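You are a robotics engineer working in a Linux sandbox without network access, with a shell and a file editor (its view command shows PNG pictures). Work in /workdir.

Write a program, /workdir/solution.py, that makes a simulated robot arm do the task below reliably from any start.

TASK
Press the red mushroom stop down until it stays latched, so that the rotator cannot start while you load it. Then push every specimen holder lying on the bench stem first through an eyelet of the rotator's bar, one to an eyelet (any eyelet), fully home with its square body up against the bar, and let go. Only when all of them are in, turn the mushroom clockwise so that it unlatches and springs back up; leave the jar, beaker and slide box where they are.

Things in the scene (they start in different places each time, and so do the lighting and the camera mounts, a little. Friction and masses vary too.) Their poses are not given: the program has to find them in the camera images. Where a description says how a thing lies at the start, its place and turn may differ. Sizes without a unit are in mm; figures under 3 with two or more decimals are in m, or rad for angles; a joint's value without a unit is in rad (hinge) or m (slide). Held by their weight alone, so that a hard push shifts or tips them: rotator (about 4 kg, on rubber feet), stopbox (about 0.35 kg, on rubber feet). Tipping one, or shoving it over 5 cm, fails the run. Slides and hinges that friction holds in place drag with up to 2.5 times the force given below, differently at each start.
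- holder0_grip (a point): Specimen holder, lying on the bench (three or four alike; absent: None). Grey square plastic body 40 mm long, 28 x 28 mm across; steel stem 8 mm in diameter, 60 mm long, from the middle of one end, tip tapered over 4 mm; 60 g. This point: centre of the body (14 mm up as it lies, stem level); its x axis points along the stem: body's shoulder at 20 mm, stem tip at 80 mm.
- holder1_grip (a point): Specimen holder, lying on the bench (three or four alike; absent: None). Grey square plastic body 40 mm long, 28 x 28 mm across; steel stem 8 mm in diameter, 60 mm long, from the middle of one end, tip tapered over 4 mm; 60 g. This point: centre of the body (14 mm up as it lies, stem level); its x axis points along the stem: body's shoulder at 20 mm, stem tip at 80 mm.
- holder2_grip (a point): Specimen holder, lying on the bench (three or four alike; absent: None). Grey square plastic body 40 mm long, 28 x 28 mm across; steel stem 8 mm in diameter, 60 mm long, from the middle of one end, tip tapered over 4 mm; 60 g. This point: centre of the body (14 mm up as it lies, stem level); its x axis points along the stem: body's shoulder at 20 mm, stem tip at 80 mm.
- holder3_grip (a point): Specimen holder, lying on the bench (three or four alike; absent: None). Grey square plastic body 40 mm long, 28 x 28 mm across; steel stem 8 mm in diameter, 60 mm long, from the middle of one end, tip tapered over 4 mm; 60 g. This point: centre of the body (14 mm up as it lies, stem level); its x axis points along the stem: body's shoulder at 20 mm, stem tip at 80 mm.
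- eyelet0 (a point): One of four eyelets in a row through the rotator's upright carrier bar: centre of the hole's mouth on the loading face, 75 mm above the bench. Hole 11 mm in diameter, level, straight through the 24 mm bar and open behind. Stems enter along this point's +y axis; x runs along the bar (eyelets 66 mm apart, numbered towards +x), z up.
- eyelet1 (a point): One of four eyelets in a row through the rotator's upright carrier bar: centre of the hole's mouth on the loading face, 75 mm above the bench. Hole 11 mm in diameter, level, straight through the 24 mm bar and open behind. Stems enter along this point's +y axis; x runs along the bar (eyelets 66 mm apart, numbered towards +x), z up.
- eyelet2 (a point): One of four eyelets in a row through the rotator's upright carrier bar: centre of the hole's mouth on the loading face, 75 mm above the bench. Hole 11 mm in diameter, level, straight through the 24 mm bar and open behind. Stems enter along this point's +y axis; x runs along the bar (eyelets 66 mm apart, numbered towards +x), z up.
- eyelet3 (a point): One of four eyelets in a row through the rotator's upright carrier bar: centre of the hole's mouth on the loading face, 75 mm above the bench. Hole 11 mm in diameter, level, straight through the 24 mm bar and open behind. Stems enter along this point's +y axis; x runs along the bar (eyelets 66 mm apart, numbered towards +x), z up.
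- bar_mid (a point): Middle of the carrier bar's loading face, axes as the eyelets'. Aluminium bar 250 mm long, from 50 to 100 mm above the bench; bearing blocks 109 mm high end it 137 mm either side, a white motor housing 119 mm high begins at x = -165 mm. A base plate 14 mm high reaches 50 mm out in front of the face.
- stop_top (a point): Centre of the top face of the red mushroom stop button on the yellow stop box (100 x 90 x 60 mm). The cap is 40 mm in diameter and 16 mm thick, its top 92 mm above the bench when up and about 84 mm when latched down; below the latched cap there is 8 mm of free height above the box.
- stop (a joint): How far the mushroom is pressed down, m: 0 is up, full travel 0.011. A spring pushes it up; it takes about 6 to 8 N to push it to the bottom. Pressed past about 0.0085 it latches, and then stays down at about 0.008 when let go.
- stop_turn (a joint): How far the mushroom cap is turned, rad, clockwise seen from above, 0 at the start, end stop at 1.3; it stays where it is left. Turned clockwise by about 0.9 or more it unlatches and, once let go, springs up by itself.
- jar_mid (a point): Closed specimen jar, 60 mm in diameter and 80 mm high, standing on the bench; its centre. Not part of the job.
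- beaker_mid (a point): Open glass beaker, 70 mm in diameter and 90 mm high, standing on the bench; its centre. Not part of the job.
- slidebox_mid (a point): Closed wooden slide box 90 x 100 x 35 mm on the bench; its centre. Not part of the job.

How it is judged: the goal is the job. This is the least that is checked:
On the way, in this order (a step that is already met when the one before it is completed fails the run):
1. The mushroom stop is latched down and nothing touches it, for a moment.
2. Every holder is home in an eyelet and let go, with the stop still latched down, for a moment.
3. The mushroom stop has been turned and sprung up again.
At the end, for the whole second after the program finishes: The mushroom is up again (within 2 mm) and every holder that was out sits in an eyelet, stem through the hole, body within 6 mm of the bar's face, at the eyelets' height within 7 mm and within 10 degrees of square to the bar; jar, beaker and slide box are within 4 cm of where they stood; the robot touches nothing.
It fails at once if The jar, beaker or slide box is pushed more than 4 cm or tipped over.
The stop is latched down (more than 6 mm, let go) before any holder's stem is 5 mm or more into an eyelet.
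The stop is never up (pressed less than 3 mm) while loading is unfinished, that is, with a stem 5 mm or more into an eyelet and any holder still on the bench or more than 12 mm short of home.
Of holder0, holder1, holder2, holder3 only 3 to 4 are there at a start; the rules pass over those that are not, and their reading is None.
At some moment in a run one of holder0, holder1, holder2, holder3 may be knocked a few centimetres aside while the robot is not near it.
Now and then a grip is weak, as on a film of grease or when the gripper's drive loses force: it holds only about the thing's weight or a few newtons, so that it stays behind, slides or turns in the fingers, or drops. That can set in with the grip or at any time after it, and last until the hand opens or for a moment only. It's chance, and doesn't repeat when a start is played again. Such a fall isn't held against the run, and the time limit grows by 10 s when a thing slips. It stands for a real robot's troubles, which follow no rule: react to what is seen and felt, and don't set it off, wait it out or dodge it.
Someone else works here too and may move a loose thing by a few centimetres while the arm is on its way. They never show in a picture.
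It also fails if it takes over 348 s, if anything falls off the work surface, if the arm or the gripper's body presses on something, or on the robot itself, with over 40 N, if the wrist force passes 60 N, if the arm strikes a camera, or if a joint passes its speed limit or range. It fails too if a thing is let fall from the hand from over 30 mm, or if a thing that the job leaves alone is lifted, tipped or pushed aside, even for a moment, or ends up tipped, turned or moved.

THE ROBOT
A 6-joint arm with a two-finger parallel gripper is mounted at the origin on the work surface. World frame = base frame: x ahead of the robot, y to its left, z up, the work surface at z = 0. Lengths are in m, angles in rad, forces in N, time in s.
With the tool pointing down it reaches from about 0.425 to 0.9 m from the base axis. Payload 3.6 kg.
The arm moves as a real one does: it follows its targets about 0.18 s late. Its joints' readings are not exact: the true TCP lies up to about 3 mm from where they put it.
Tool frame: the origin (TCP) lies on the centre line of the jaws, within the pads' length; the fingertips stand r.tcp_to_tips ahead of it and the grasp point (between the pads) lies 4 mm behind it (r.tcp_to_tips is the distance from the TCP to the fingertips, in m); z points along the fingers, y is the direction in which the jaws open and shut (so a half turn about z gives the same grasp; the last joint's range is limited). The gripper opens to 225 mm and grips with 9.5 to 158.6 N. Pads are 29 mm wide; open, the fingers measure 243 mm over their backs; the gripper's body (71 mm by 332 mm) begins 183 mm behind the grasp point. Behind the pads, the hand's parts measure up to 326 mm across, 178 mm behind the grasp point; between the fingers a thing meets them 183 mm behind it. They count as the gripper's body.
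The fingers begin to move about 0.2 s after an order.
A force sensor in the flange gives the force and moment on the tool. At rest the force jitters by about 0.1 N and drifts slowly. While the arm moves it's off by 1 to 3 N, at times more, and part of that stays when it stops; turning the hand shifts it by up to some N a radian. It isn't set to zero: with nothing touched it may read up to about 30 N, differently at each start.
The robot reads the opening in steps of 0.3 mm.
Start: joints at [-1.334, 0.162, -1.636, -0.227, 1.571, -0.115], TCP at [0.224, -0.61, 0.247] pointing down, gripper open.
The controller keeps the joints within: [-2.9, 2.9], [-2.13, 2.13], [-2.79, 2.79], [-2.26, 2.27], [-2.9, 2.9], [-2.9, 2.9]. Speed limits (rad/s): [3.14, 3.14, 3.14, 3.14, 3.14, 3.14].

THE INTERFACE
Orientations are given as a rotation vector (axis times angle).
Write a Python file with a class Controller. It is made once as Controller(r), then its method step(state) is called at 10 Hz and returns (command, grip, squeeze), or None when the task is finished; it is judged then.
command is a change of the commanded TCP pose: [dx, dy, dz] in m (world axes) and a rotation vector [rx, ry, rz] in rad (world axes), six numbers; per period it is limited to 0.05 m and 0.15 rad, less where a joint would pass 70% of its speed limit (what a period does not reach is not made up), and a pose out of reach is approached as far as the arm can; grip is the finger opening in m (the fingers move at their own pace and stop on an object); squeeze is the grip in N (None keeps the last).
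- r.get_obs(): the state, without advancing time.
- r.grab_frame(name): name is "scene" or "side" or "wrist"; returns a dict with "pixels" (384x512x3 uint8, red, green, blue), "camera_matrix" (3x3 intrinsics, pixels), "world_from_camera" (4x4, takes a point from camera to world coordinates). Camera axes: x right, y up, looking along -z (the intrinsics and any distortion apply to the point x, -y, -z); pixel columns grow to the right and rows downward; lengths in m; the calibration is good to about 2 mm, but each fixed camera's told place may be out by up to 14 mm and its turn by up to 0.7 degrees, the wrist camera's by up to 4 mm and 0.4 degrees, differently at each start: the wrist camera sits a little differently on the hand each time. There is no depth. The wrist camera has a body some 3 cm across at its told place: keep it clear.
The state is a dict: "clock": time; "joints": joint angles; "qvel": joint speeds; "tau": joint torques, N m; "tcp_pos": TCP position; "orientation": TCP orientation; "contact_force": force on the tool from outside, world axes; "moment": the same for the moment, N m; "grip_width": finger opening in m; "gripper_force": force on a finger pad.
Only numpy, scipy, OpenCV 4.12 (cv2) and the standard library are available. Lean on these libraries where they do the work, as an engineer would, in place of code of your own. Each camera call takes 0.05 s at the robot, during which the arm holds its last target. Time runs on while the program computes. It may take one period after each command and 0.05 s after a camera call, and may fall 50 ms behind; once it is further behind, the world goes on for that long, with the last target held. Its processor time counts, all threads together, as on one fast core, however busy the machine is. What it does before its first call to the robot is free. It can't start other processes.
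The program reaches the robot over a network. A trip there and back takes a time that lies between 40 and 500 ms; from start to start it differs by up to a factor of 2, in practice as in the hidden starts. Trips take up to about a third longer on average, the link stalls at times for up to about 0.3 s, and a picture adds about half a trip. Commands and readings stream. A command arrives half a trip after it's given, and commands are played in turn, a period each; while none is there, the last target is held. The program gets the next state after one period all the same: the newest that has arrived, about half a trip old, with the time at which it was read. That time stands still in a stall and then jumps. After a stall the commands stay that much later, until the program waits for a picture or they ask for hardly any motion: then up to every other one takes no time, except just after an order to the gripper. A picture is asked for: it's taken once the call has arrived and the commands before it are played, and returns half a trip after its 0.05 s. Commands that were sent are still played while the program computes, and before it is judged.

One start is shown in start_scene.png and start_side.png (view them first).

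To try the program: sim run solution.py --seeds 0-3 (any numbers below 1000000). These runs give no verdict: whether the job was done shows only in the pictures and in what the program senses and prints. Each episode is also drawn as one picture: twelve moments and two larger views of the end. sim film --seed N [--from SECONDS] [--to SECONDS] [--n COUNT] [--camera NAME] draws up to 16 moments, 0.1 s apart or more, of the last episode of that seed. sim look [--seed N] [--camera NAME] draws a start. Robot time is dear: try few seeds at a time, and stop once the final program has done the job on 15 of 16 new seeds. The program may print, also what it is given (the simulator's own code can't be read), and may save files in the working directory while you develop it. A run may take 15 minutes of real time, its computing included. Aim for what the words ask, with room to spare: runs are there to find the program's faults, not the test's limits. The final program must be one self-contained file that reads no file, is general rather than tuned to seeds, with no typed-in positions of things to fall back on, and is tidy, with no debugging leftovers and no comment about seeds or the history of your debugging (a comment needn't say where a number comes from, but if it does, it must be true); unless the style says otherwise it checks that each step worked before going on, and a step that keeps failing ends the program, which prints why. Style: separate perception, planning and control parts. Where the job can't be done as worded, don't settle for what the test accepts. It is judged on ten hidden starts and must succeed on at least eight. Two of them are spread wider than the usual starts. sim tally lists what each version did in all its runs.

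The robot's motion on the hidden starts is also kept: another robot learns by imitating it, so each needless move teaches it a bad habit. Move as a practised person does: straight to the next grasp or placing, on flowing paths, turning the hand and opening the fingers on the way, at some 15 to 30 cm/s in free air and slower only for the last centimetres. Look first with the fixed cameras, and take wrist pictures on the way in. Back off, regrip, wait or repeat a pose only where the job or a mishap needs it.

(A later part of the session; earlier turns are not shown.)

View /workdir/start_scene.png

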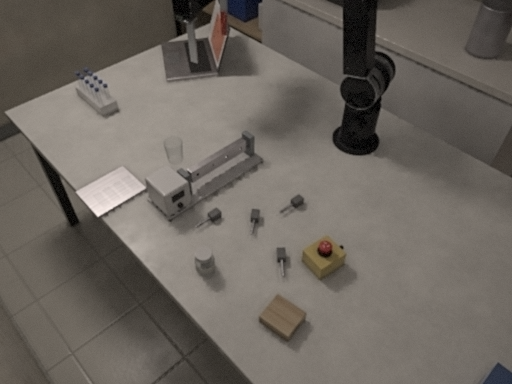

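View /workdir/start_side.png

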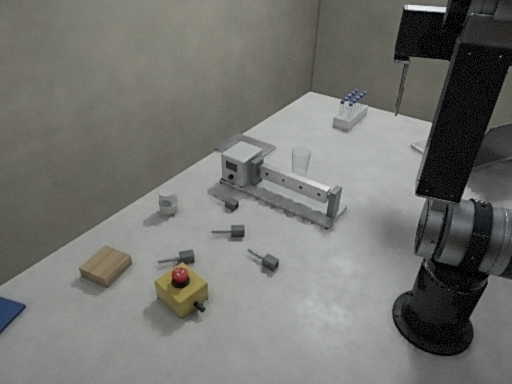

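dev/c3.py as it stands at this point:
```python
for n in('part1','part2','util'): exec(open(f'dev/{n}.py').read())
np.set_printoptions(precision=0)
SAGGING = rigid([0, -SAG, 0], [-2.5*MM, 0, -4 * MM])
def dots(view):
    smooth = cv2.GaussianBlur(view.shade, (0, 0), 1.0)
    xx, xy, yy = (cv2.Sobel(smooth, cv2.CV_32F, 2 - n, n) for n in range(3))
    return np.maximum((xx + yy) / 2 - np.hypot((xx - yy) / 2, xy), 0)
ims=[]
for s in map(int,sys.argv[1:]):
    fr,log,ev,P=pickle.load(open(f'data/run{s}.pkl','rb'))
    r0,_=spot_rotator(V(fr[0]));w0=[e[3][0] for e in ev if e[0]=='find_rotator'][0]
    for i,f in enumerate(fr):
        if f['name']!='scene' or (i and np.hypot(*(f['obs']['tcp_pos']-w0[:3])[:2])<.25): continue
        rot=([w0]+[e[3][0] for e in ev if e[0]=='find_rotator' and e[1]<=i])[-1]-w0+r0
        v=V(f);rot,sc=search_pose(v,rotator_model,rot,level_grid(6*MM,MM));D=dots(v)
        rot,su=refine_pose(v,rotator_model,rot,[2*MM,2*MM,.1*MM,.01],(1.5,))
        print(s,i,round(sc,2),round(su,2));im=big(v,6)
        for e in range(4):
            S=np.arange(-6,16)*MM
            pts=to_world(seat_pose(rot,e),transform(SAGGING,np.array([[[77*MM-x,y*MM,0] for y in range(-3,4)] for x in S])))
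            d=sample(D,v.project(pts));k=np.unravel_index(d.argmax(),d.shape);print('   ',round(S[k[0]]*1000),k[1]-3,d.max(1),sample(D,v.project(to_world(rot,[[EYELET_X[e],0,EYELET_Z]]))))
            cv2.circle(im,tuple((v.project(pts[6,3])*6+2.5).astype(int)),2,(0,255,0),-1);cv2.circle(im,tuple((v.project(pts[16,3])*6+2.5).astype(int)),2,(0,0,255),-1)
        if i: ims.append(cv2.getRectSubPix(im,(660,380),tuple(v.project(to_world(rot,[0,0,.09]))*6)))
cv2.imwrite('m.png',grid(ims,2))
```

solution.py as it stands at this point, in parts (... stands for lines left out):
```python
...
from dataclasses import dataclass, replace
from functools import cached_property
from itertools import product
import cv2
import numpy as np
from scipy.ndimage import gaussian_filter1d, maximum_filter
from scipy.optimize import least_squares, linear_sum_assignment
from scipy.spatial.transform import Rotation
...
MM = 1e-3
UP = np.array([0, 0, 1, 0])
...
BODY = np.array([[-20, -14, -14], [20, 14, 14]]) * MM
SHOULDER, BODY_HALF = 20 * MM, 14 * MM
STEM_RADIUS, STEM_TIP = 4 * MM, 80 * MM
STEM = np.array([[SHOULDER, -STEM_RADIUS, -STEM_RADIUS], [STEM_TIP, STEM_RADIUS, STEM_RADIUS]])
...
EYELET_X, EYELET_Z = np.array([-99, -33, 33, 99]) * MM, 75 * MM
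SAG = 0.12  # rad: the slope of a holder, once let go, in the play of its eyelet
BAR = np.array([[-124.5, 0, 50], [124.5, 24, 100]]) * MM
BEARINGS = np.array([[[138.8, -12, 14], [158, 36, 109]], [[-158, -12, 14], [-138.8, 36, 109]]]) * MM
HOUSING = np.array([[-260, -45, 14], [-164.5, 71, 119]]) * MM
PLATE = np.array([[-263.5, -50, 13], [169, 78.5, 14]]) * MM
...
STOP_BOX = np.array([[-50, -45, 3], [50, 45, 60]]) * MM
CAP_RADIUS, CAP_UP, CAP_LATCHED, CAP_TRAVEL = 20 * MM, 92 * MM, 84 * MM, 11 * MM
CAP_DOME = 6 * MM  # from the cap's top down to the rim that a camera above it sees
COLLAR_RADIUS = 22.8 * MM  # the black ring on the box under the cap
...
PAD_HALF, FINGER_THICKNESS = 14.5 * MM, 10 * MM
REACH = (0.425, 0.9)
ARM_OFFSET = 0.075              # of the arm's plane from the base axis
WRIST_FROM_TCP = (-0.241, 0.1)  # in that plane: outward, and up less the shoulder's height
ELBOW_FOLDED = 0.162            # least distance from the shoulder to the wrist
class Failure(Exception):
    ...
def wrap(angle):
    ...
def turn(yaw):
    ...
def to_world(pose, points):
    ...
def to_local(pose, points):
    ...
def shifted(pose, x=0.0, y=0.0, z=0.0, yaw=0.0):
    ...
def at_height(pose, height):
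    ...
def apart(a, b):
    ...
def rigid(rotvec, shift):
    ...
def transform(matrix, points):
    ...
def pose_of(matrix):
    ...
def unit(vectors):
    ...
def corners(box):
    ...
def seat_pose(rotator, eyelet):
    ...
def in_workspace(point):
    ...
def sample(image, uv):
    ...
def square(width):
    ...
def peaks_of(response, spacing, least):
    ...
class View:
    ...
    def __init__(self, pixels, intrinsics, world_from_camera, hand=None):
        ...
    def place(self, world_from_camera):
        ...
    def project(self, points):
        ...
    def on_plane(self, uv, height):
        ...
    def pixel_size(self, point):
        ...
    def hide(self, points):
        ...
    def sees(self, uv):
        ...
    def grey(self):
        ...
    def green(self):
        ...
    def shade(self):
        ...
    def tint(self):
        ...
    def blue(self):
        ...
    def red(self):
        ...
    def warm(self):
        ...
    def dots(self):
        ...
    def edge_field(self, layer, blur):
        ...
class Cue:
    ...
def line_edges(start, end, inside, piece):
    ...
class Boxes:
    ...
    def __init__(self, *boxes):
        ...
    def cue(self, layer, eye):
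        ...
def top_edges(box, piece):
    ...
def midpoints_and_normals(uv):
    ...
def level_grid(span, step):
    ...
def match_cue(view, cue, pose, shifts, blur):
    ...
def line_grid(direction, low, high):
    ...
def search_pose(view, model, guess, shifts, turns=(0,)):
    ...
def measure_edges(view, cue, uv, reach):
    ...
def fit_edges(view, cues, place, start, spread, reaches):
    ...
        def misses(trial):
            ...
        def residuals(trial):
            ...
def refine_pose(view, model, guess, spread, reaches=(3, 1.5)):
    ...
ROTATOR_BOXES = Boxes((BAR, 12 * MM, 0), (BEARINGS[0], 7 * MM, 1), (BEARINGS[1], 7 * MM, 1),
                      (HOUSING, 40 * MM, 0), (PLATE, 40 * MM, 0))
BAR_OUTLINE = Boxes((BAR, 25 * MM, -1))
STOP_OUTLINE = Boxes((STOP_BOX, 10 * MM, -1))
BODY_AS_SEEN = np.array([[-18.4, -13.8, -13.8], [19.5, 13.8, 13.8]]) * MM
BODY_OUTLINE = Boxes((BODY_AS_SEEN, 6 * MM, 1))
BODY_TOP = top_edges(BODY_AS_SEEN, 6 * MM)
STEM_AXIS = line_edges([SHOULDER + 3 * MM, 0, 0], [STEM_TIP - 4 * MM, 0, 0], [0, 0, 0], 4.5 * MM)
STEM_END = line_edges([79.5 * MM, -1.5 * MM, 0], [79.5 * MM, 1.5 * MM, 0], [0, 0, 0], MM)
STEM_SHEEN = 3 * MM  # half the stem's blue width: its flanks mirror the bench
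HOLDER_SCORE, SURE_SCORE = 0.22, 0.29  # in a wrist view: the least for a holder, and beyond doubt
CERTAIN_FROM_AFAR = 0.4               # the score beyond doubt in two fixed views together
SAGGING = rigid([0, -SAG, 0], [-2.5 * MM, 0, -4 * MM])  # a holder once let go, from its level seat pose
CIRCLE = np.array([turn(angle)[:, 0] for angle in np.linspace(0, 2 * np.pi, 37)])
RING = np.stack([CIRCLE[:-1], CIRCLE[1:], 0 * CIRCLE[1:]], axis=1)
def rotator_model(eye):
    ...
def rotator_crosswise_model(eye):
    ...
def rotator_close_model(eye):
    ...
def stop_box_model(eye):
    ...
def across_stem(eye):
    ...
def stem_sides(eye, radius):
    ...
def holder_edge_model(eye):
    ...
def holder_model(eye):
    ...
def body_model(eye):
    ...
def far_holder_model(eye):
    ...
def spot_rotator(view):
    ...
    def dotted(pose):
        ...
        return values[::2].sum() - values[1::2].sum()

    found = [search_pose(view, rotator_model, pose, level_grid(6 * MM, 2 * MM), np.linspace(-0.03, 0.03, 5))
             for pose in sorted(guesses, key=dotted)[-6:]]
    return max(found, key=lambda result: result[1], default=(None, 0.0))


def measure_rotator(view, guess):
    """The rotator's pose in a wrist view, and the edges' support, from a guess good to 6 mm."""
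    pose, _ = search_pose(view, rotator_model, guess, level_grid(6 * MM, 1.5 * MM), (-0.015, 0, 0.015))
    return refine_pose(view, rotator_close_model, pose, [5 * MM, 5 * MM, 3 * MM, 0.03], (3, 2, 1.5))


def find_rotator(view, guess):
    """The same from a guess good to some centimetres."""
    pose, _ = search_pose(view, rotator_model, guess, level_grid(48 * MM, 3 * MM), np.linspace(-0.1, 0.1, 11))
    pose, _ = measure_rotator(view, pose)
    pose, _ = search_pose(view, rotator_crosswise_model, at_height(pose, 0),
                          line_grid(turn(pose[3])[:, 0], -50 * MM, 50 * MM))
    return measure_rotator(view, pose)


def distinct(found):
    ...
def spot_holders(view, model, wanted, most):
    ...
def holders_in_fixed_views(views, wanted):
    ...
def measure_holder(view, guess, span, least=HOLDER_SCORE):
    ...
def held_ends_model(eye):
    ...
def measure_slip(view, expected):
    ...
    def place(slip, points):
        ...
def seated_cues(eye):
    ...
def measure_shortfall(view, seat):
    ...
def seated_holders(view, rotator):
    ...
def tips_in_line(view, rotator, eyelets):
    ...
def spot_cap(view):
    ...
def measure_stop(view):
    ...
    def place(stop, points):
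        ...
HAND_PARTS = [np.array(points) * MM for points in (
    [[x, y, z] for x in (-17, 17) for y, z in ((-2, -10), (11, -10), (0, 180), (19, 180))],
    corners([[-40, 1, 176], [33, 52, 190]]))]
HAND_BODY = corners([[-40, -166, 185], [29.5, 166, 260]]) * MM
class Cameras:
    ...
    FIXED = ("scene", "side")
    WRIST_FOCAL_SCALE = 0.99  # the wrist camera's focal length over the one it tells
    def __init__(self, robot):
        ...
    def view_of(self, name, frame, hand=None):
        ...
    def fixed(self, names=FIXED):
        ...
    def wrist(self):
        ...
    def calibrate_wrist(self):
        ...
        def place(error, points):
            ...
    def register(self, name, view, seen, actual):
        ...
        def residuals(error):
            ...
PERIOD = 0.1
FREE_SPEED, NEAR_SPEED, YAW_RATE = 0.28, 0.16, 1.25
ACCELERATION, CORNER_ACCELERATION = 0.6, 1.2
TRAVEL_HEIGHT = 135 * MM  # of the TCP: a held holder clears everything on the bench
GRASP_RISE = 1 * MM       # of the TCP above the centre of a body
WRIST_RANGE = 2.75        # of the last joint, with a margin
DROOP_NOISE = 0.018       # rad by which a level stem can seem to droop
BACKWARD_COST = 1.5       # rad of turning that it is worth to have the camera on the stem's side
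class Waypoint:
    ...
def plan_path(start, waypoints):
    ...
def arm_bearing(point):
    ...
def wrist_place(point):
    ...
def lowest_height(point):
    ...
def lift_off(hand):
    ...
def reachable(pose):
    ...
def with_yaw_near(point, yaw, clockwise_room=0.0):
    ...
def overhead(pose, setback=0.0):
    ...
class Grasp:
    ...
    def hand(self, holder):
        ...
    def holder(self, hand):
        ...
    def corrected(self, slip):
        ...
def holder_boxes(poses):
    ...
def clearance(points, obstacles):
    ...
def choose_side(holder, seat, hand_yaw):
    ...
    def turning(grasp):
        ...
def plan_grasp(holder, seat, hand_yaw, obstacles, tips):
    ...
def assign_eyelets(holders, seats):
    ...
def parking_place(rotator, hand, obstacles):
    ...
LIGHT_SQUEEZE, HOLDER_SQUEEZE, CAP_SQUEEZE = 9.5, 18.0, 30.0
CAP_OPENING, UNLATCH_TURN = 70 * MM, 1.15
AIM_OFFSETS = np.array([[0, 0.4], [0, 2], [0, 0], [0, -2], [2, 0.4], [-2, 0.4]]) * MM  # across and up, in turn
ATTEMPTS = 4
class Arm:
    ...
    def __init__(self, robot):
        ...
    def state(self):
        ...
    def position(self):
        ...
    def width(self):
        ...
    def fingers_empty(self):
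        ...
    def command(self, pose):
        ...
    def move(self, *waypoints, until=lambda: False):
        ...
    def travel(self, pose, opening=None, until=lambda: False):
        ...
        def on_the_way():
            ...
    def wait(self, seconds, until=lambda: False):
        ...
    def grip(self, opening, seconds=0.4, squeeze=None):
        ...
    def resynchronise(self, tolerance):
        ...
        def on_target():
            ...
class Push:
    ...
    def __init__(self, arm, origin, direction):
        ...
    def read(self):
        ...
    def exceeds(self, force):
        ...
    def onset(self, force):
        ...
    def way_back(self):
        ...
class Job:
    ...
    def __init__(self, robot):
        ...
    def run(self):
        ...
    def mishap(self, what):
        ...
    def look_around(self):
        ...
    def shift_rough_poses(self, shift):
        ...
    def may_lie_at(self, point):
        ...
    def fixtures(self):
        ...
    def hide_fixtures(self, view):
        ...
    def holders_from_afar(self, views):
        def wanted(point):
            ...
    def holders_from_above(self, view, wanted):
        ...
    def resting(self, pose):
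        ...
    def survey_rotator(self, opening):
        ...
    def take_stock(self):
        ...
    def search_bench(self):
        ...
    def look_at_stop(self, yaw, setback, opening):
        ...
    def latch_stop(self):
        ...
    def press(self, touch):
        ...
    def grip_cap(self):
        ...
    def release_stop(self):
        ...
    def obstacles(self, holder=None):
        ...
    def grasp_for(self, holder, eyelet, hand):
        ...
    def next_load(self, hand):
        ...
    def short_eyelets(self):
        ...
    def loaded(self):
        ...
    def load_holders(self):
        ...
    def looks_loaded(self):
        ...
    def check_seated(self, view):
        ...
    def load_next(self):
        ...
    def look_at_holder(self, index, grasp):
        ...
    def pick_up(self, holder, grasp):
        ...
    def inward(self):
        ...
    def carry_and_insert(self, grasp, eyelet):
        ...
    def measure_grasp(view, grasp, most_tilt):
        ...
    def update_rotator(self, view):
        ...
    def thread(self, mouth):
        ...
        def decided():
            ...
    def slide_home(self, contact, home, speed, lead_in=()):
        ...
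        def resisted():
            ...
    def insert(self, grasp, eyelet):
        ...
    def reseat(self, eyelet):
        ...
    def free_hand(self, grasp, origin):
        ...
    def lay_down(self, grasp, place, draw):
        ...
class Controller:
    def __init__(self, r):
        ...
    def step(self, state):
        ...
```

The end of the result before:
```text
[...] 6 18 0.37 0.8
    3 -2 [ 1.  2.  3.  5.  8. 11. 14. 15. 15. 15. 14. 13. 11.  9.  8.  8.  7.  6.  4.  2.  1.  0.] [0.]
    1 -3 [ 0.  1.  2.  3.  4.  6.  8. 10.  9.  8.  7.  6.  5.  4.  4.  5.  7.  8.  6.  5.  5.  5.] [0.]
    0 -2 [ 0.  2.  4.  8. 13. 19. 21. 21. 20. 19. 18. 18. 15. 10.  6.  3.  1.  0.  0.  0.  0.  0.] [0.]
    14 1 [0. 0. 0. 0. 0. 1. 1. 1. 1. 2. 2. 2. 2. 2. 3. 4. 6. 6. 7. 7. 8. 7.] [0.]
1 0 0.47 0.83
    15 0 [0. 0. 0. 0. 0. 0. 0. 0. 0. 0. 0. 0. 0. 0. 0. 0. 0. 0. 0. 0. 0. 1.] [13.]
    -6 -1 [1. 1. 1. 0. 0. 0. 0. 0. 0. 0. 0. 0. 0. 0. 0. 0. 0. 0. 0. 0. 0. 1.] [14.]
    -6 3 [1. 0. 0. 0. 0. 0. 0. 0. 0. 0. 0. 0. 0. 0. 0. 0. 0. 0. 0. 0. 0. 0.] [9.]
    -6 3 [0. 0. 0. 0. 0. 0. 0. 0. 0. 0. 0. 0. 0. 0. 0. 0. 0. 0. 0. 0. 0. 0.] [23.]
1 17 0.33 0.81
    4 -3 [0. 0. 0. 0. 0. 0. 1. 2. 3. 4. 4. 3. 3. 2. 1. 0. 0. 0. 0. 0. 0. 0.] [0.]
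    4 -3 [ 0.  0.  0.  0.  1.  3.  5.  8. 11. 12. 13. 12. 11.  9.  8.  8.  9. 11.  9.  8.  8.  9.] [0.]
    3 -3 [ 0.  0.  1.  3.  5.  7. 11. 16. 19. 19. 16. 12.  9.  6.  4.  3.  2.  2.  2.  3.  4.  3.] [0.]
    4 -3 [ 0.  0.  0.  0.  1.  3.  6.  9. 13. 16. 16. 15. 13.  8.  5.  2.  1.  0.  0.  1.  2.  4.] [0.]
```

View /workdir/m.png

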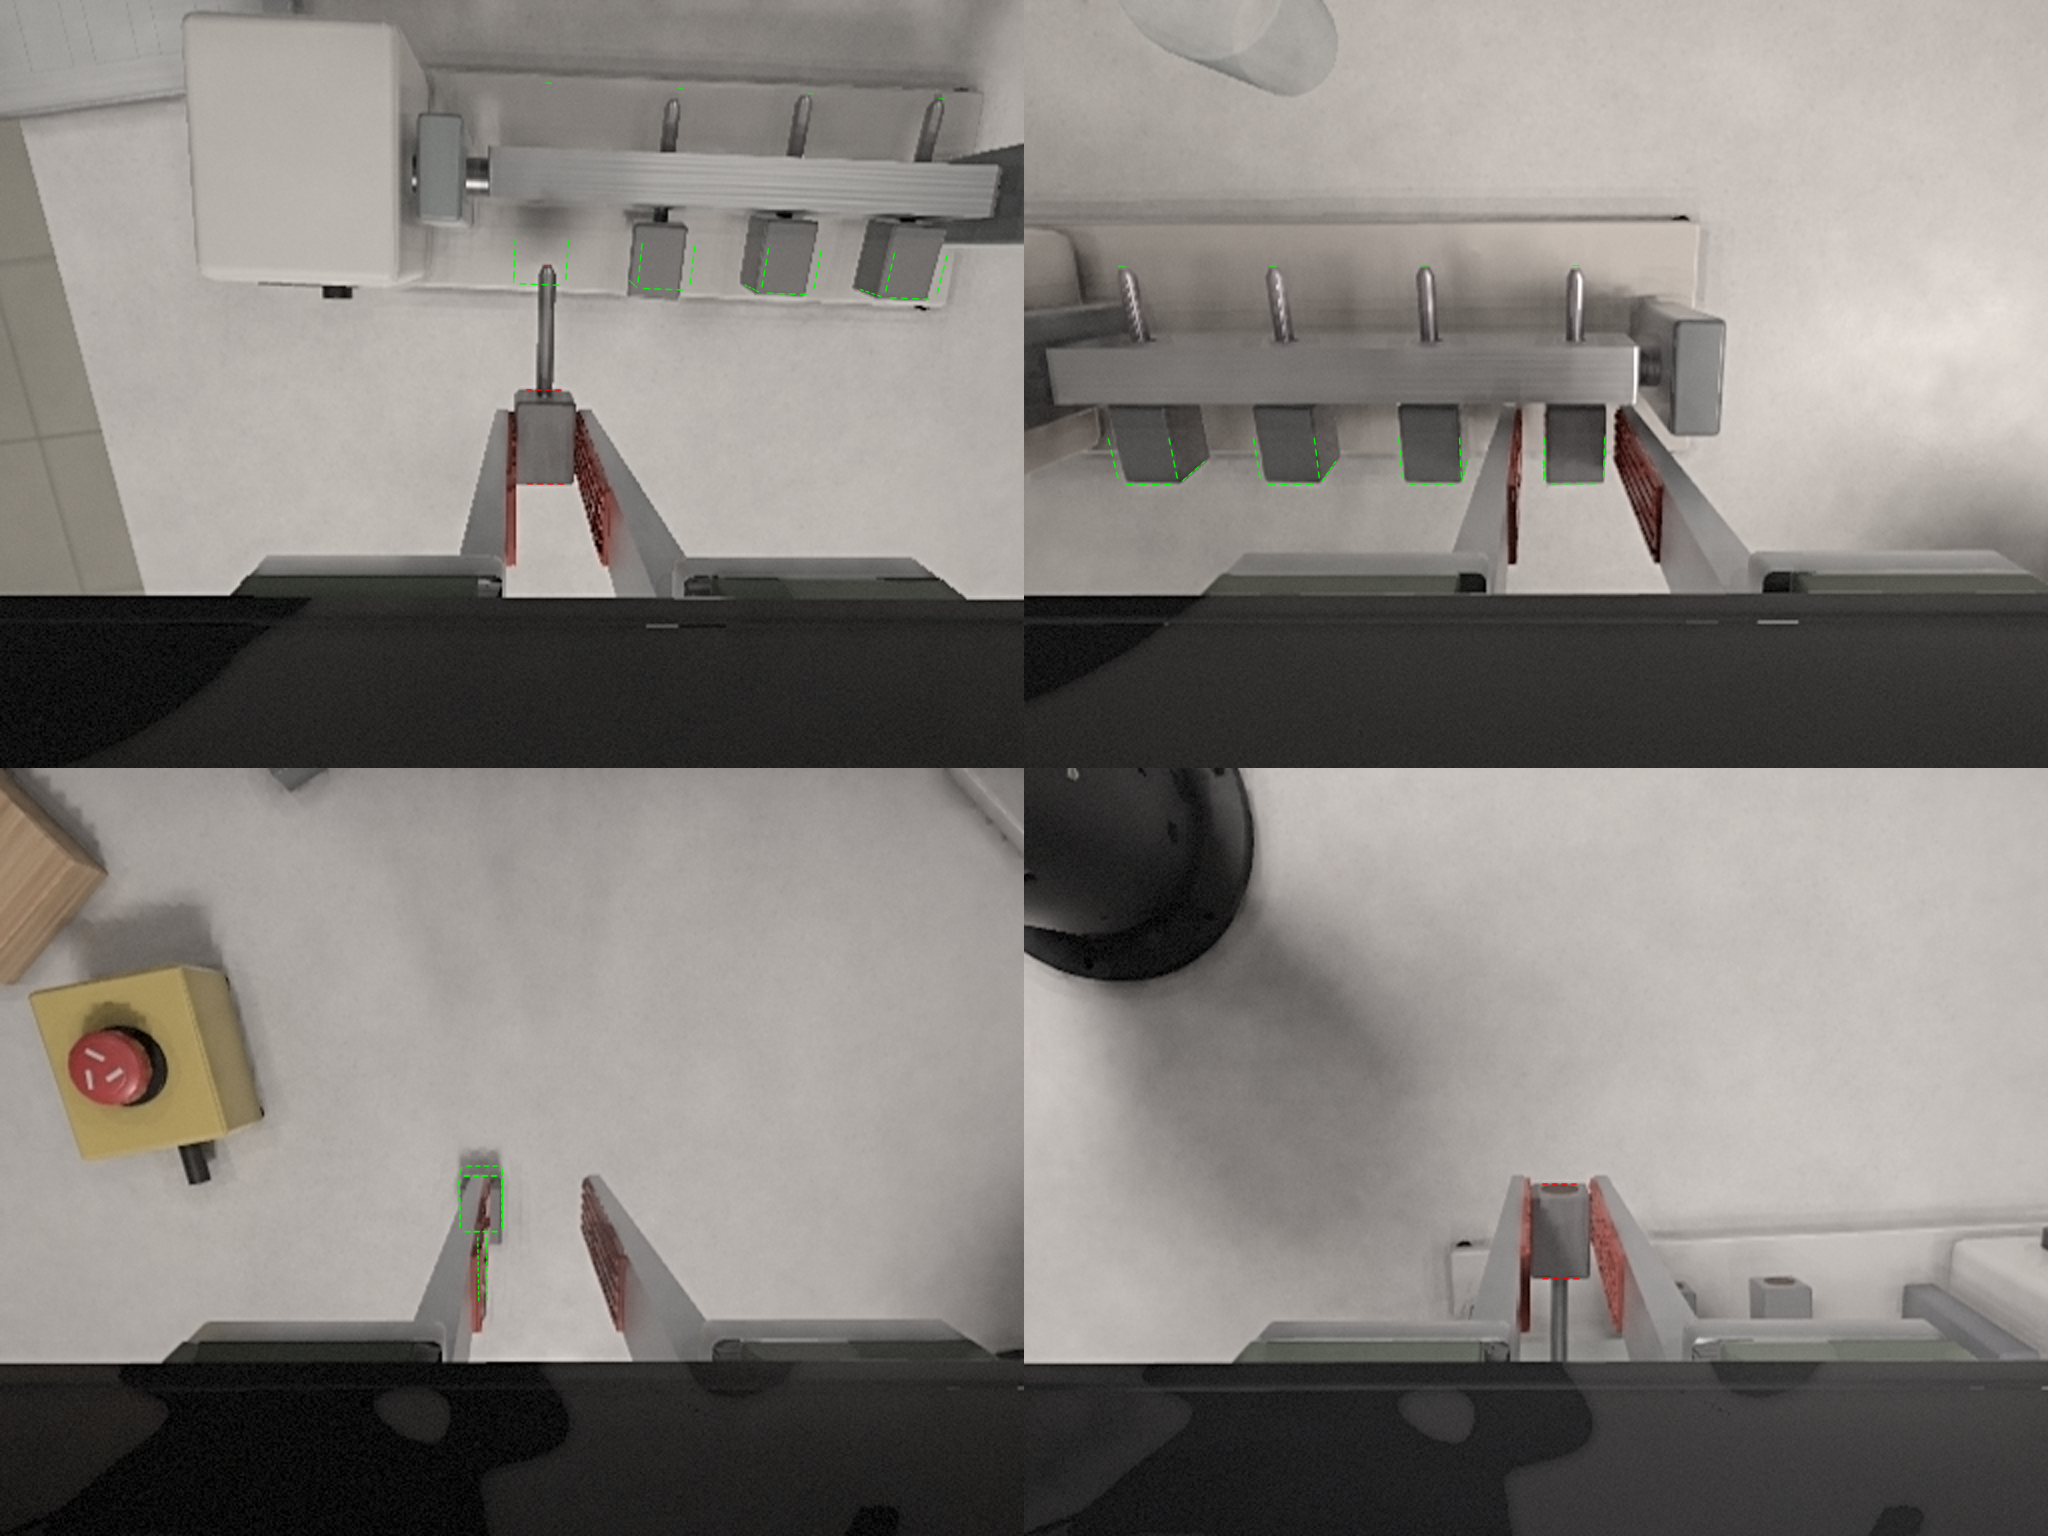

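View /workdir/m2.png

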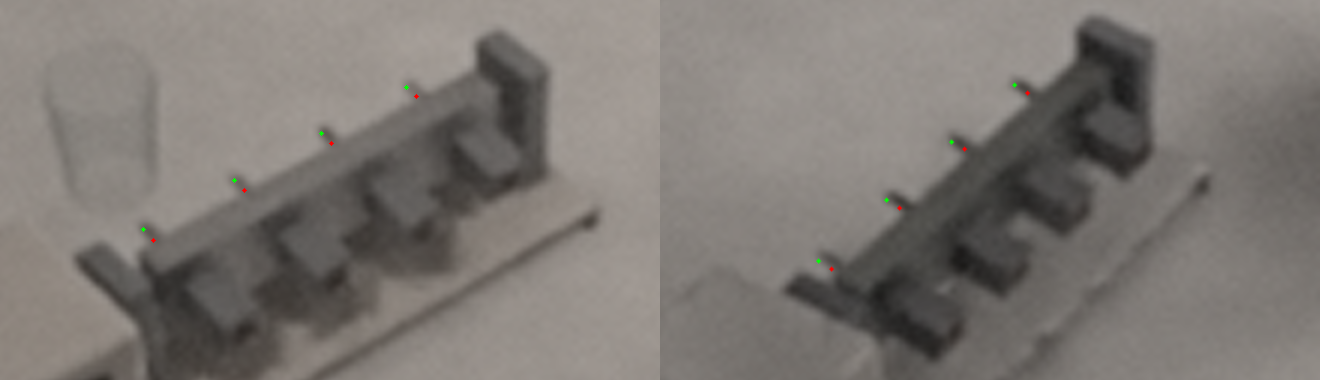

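```bash
cd /workdir && python3 - <<'E'
s=open('dev/c3.py').read()
i=s.index("            S=np.arange");j=s.index("            cv2.circle")
s=s[:i]+"""            S=np.arange(-8,16)*MM
            pts=to_world(seat_pose(rot,e),transform(SAGGING,np.array([[[80*MM-x,y*MM,0] for y in range(-13,14)] for x in S])))
            d=cv2.blur(sample(v.shade,v.project(pts)),(3,3));d=((d[:,:-16]+d[:,16:])/2-d[:,8:-8]);d=d[:,d.sum(0).argmax()];print('   ',np.argmax(np.append(d>max(8,.4*d.max()),True))-8,d)
"""+s[j:]
open('dev/c3.py','w').write(s)
E
python3 dev/c3.py 1 2 3 4 5 6 | cut -c1-170
cat > dev/c7.py <<'E'
for n in('part1','part2','util'): exec(open(f'dev/{n}.py').read())
ims=[]
for a in sys.argv[1:]:
    s,i=map(int,a.split(':'))
    fr,log,ev,P=pickle.load(open(f'data/run{s}.pkl','rb'));c,W=cams(fr);v=W(fr[i]);im=big(v,4)
    A,o=[(A,o) for n,j,A,o in ev if j==i and n=='measure_rotator'][-1]
    print(fr[i]['obs']['qvel'],v.hand*1000,fr[i]['obs']['tcp_pos']*1000)
    show(im,v,rotator_close_model,o[0],4);ims.append(im[:760])
cv2.imwrite('m.png',grid(ims,1))
E
python3 dev/c7.py 2:12 2:14
```

View /workdir/m.png

```text
1 0 0.47 0.83
    16 [ 3.  3.  3.  2.  0. -0. -1. -0.  0. -0. -1. -2. -2. -1. -1. -1. -1. -2. -3. -3. -4. -4. -4. -4.]
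    16 [ 1.  1.  1.  2.  2.  1.  0. -1. -1. -0.  1.  2.  3.  3.  4.  4.  4.  4.  3.  3.  2.  2.  2.  2.]
    16 [ 1.  1.  2.  3.  4.  4.  4.  3.  2.  2.  2.  1.  1.  1.  0.  0.  1.  2.  3.  3.  3.  2.  0. -0.]
    16 [2. 2. 2. 2. 2. 2. 2. 1. 1. 1. 1. 1. 0. 1. 1. 1. 2. 3. 3. 4. 4. 4. 3. 3.]
1 17 0.33 0.81
    -1 [ 1.  1.  2.  3.  5.  9. 14. 20. 25. 28. 29. 32. 35. 40. 44. 48. 49. 48. 46. 44. 43. 41. 38. 38.]
    1 [ 2.  3.  4.  5.  8. 11. 16. 22. 29. 35. 40. 46. 51. 58. 66. 74. 80. 81. 78. 75. 74. 75. 73. 73.]
    0 [ 1.  2.  4.  6.  8. 12. 16. 21. 28. 36. 43. 50. 57. 61. 62. 60. 57. 56. 56. 57. 55. 50. 44. 41.]
    2 [ 1.  1.  1.  2.  4.  7. 11. 16. 20. 24. 30. 39. 49. 57. 63. 64. 65. 65. 64. 63. 62. 63. 62. 62.]
2 0 0.44 0.83
    16 [-0. -0.  0.  1.  1.  1.  1.  2.  2.  2.  1.  1.  0. -1. -1. -0.  1.  2.  3.  3.  3.  2.  1.  0.]
    3 [ 0.  0.  0.  0.  1.  2.  3.  4.  5.  6.  7.  8.  9.  9. 10. 10.  9.  8.  6.  4.  2.  1. -0. -0.]
    16 [ 2.  2.  3.  3.  3.  4.  4.  3.  3.  4.  3.  3.  3.  3.  3.  3.  4.  4.  4.  3.  2.  1. -0. -0.]
    16 [-2. -2. -2. -2. -1. -0.  1.  3.  5.  6.  6.  5.  4.  2.  1.  0. -0.  0.  0. -0. -1. -1. -0. -0.]
2 18 0.34 0.75
    -2 [ 3.  4.  6.  9. 15. 24. 35. 47. 58. 68. 75. 81. 84. 81. 74. 66. 58. 49. 41. 32. 23. 14.  7.  5.]
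    -1 [  4.   4.   6.  10.  16.  25.  36.  48.  61.  74.  87.  96. 102.  98.  89.  76.  66.  56.  47.  37.  27.  17.   9.   7.]
    1 [-2. -1.  0.  3.  6.  9. 11. 15. 20. 26. 34. 42. 48. 50. 49. 47. 46. 44. 40. 35. 28. 20. 14. 11.]
    0 [-0. -0.  1.  2.  4.  7. 13. 22. 33. 47. 59. 67. 69. 67. 63. 59. 54. 49. 42. 35. 28. 21. 14. 12.]
3 0 0.46 0.82
    16 [ 1.  1.  2.  2.  2.  2.  2.  1.  1. -0. -1. -2. -2. -1. -0.  1.  3.  5.  6.  7.  8.  8.  7.  8.]
    16 [ 1.  1.  0. -1. -1. -1. -1. -2. -2. -2. -2. -1. -1. -1. -1. -1. -1. -0.  0.  1.  1.  1.  2.  2.]
    16 [ 2.  2.  2.  1.  1.  1.  1.  0.  0. -0. -1. -1. -1. -1. -0.  0.  1.  2.  3.  3.  3.  3.  3.  3.]
    16 [ 2.  1.  1.  0.  0.  1.  1.  2.  2.  1.  0. -0. -1. -1. -0.  1.  2.  3.  4.  4.  5.  5.  5.  5.]
3 15 0.27 0.69
    -5 [12. 14. 18. 24. 32. 38. 43. 44. 45. 47. 50. 54. 56. 55. 51. 47. 44. 41. 38. 33. 26. 18. 12. 10.]
    -2 [ 2.  3.  5.  9. 14. 20. 27. 33. 37. 40. 44. 49. 55. 59. 59. 56. 51. 46. 41. 36. 30. 22. 15. 12.]
    -2 [ 4.  4.  6.  9. 14. 20. 28. 36. 42. 45. 47. 51. 57. 64. 70. 70. 66. 60. 55. 51. 48. 44. 39. 37.]
    1 [ 5.  5.  5.  6.  8. 11. 14. 17. 22. 28. 35. 44. 53. 58. 58. 54. 50. 47. 45. 46. 45. 43. 37. 35.]
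4 0 0.45 0.84
    16 [2. 2. 3. 3. 3. 2. 2. 1. 1. 1. 1. 1. 1. 1. 2. 2. 3. 3. 3. 3. 2. 2. 2. 1.]
    16 [ 1.  1.  1.  1.  1.  0.  0. -0. -0. -0. -0.  0.  0.  0.  0.  1.  1.  2.  2.  2.  1. -0. -1. -2.]
    16 [ 2.  2.  2.  1.  1.  1.  1.  1.  1.  1.  1.  0.  0. -1. -1. -1. -0.  1.  1.  1.  1.  0. -1. -1.]
    16 [1. 1. 1. 1. 1. 1. 1. 1. 1. 2. 2. 2. 3. 2. 1. 1. 0. 1. 2. 2. 2. 2. 1. 1.]
4 13 0.34 0.81
    16 [ 0.  0.  1.  1.  1.  0.  0. -0. -0. -1. -1. -1. -0.  0.  1.  1.  2.  2.  2.  1.  1. -0. -1. -2.]
    -3 [ 5.  5.  7. 10. 14. 20. 26. 31. 35. 38. 40. 42. 43. 43. 42. 41. 39. 37. 34. 28. 21. 14.  8.  6.]
    -2 [ 4.  4.  6.  8. 11. 14. 18. 23. 29. 35. 39. 40. 39. 37. 35. 34. 34. 32. 28. 23. 18. 13.  9.  8.]
    -3 [ 4.  4.  7.  9. 14. 18. 23. 27. 31. 34. 37. 40. 43. 45. 44. 39. 34. 29. 24. 21. 17. 13.  8.  7.]
5 0 0.4 0.75
    16 [-1. -1. -1. -1. -1. -0. -0.  0.  1.  2.  3.  3.  3.  2.  2.  1.  1.  1.  0.  0.  1.  1.  1.  1.]
    16 [0. 0. 1. 1. 1. 1. 1. 1. 1. 1. 0. 0. 0. 0. 0. 0. 0. 0. 0. 1. 1. 2. 2. 2.]
    16 [-2. -2. -2. -2. -2. -2. -2. -1. -0.  1.  2.  2.  2.  2.  1.  1.  1.  1.  2.  2.  2.  2.  1.  1.]
    16 [-1. -1. -1. -1. -1. -1. -2. -3. -3. -3. -2. -1. -0.  1.  1.  1.  1.  1.  1.  1.  1.  1.  1.  0.]
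5 17 0.29 0.72
    -3 [10. 11. 16. 22. 28. 36. 46. 57. 67. 72. 73. 71. 70. 71. 70. 65. 55. 42. 30. 21. 14.  9.  6.  5.]
    -4 [ 7.  8. 11. 15. 20. 26. 33. 38. 42. 43. 42. 41. 38. 34. 30. 26. 23. 21. 18. 14. 11.  8.  6.  5.]
    -2 [ 9. 10. 14. 18. 24. 31. 39. 48. 58. 66. 72. 77. 81. 83. 80. 74. 66. 58. 50. 43. 35. 27. 19. 16.]
    -1 [ 4.  4.  6.  9. 14. 20. 27. 33. 38. 43. 48. 55. 64. 70. 71. 69. 64. 60. 56. 52. 46. 38. 28. 25.]
6 0 0.52 0.89
    16 [-1. -1.  0.  1.  2.  2.  2.  1.  1. -0. -1. -2. -2. -1.  0.  1.  2.  3.  4.  4.  4.  4.  4.  4.]
    16 [ 0.  0.  1.  1.  2.  2.  2.  1.  1.  1.  1.  1.  1.  1.  0. -0. -1. -2. -1. -1. -0. -1. -1. -1.]
    16 [ 1.  1.  1.  1.  1.  1.  1.  0.  0.  0.  1.  1.  1.  1.  1.  1.  0.  0.  0.  1.  0.  0. -1. -1.]
    16 [-0. -0.  0.  0.  1.  1.  2.  2.  2.  2.  2.  2.  1.  1.  2.  2.  2.  3.  3.  3.  3.  3.  3.  3.]
6 18 0.37 0.8
    -2 [ 4.  5.  7.  9. 13. 17. 22. 28. 34. 40. 43. 46. 47. 49. 51. 52. 51. 47. 42. 38. 34. 30. 25. 23.]
    -1 [ 4.  4.  6.  7.  9. 12. 15. 19. 23. 28. 32. 34. 36. 37. 39. 40. 41. 38. 35. 31. 28. 25. 22. 21.]
    -1 [ 0.  1.  3.  6.  9. 13. 18. 25. 34. 43. 49. 52. 52. 50. 51. 53. 54. 51. 45. 37. 30. 24. 20. 19.]
    -2 [-1. -0.  1.  3.  6.  9. 13. 17. 20. 23. 25. 26. 27. 29. 30. 31. 30. 29. 27. 26. 26. 25. 22. 21.]
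[-0.03  0.04  0.05  0.02 -0.    0.07] [  642.23  -133.3    135.04 -1686.78] [ 645.17 -139.36  135.41]
[ 0.03 -0.08 -0.05  0.06  0.    0.03] [  555.96  -140.85   159.36 -1721.05] [ 551.03 -136.02  161.46]
```

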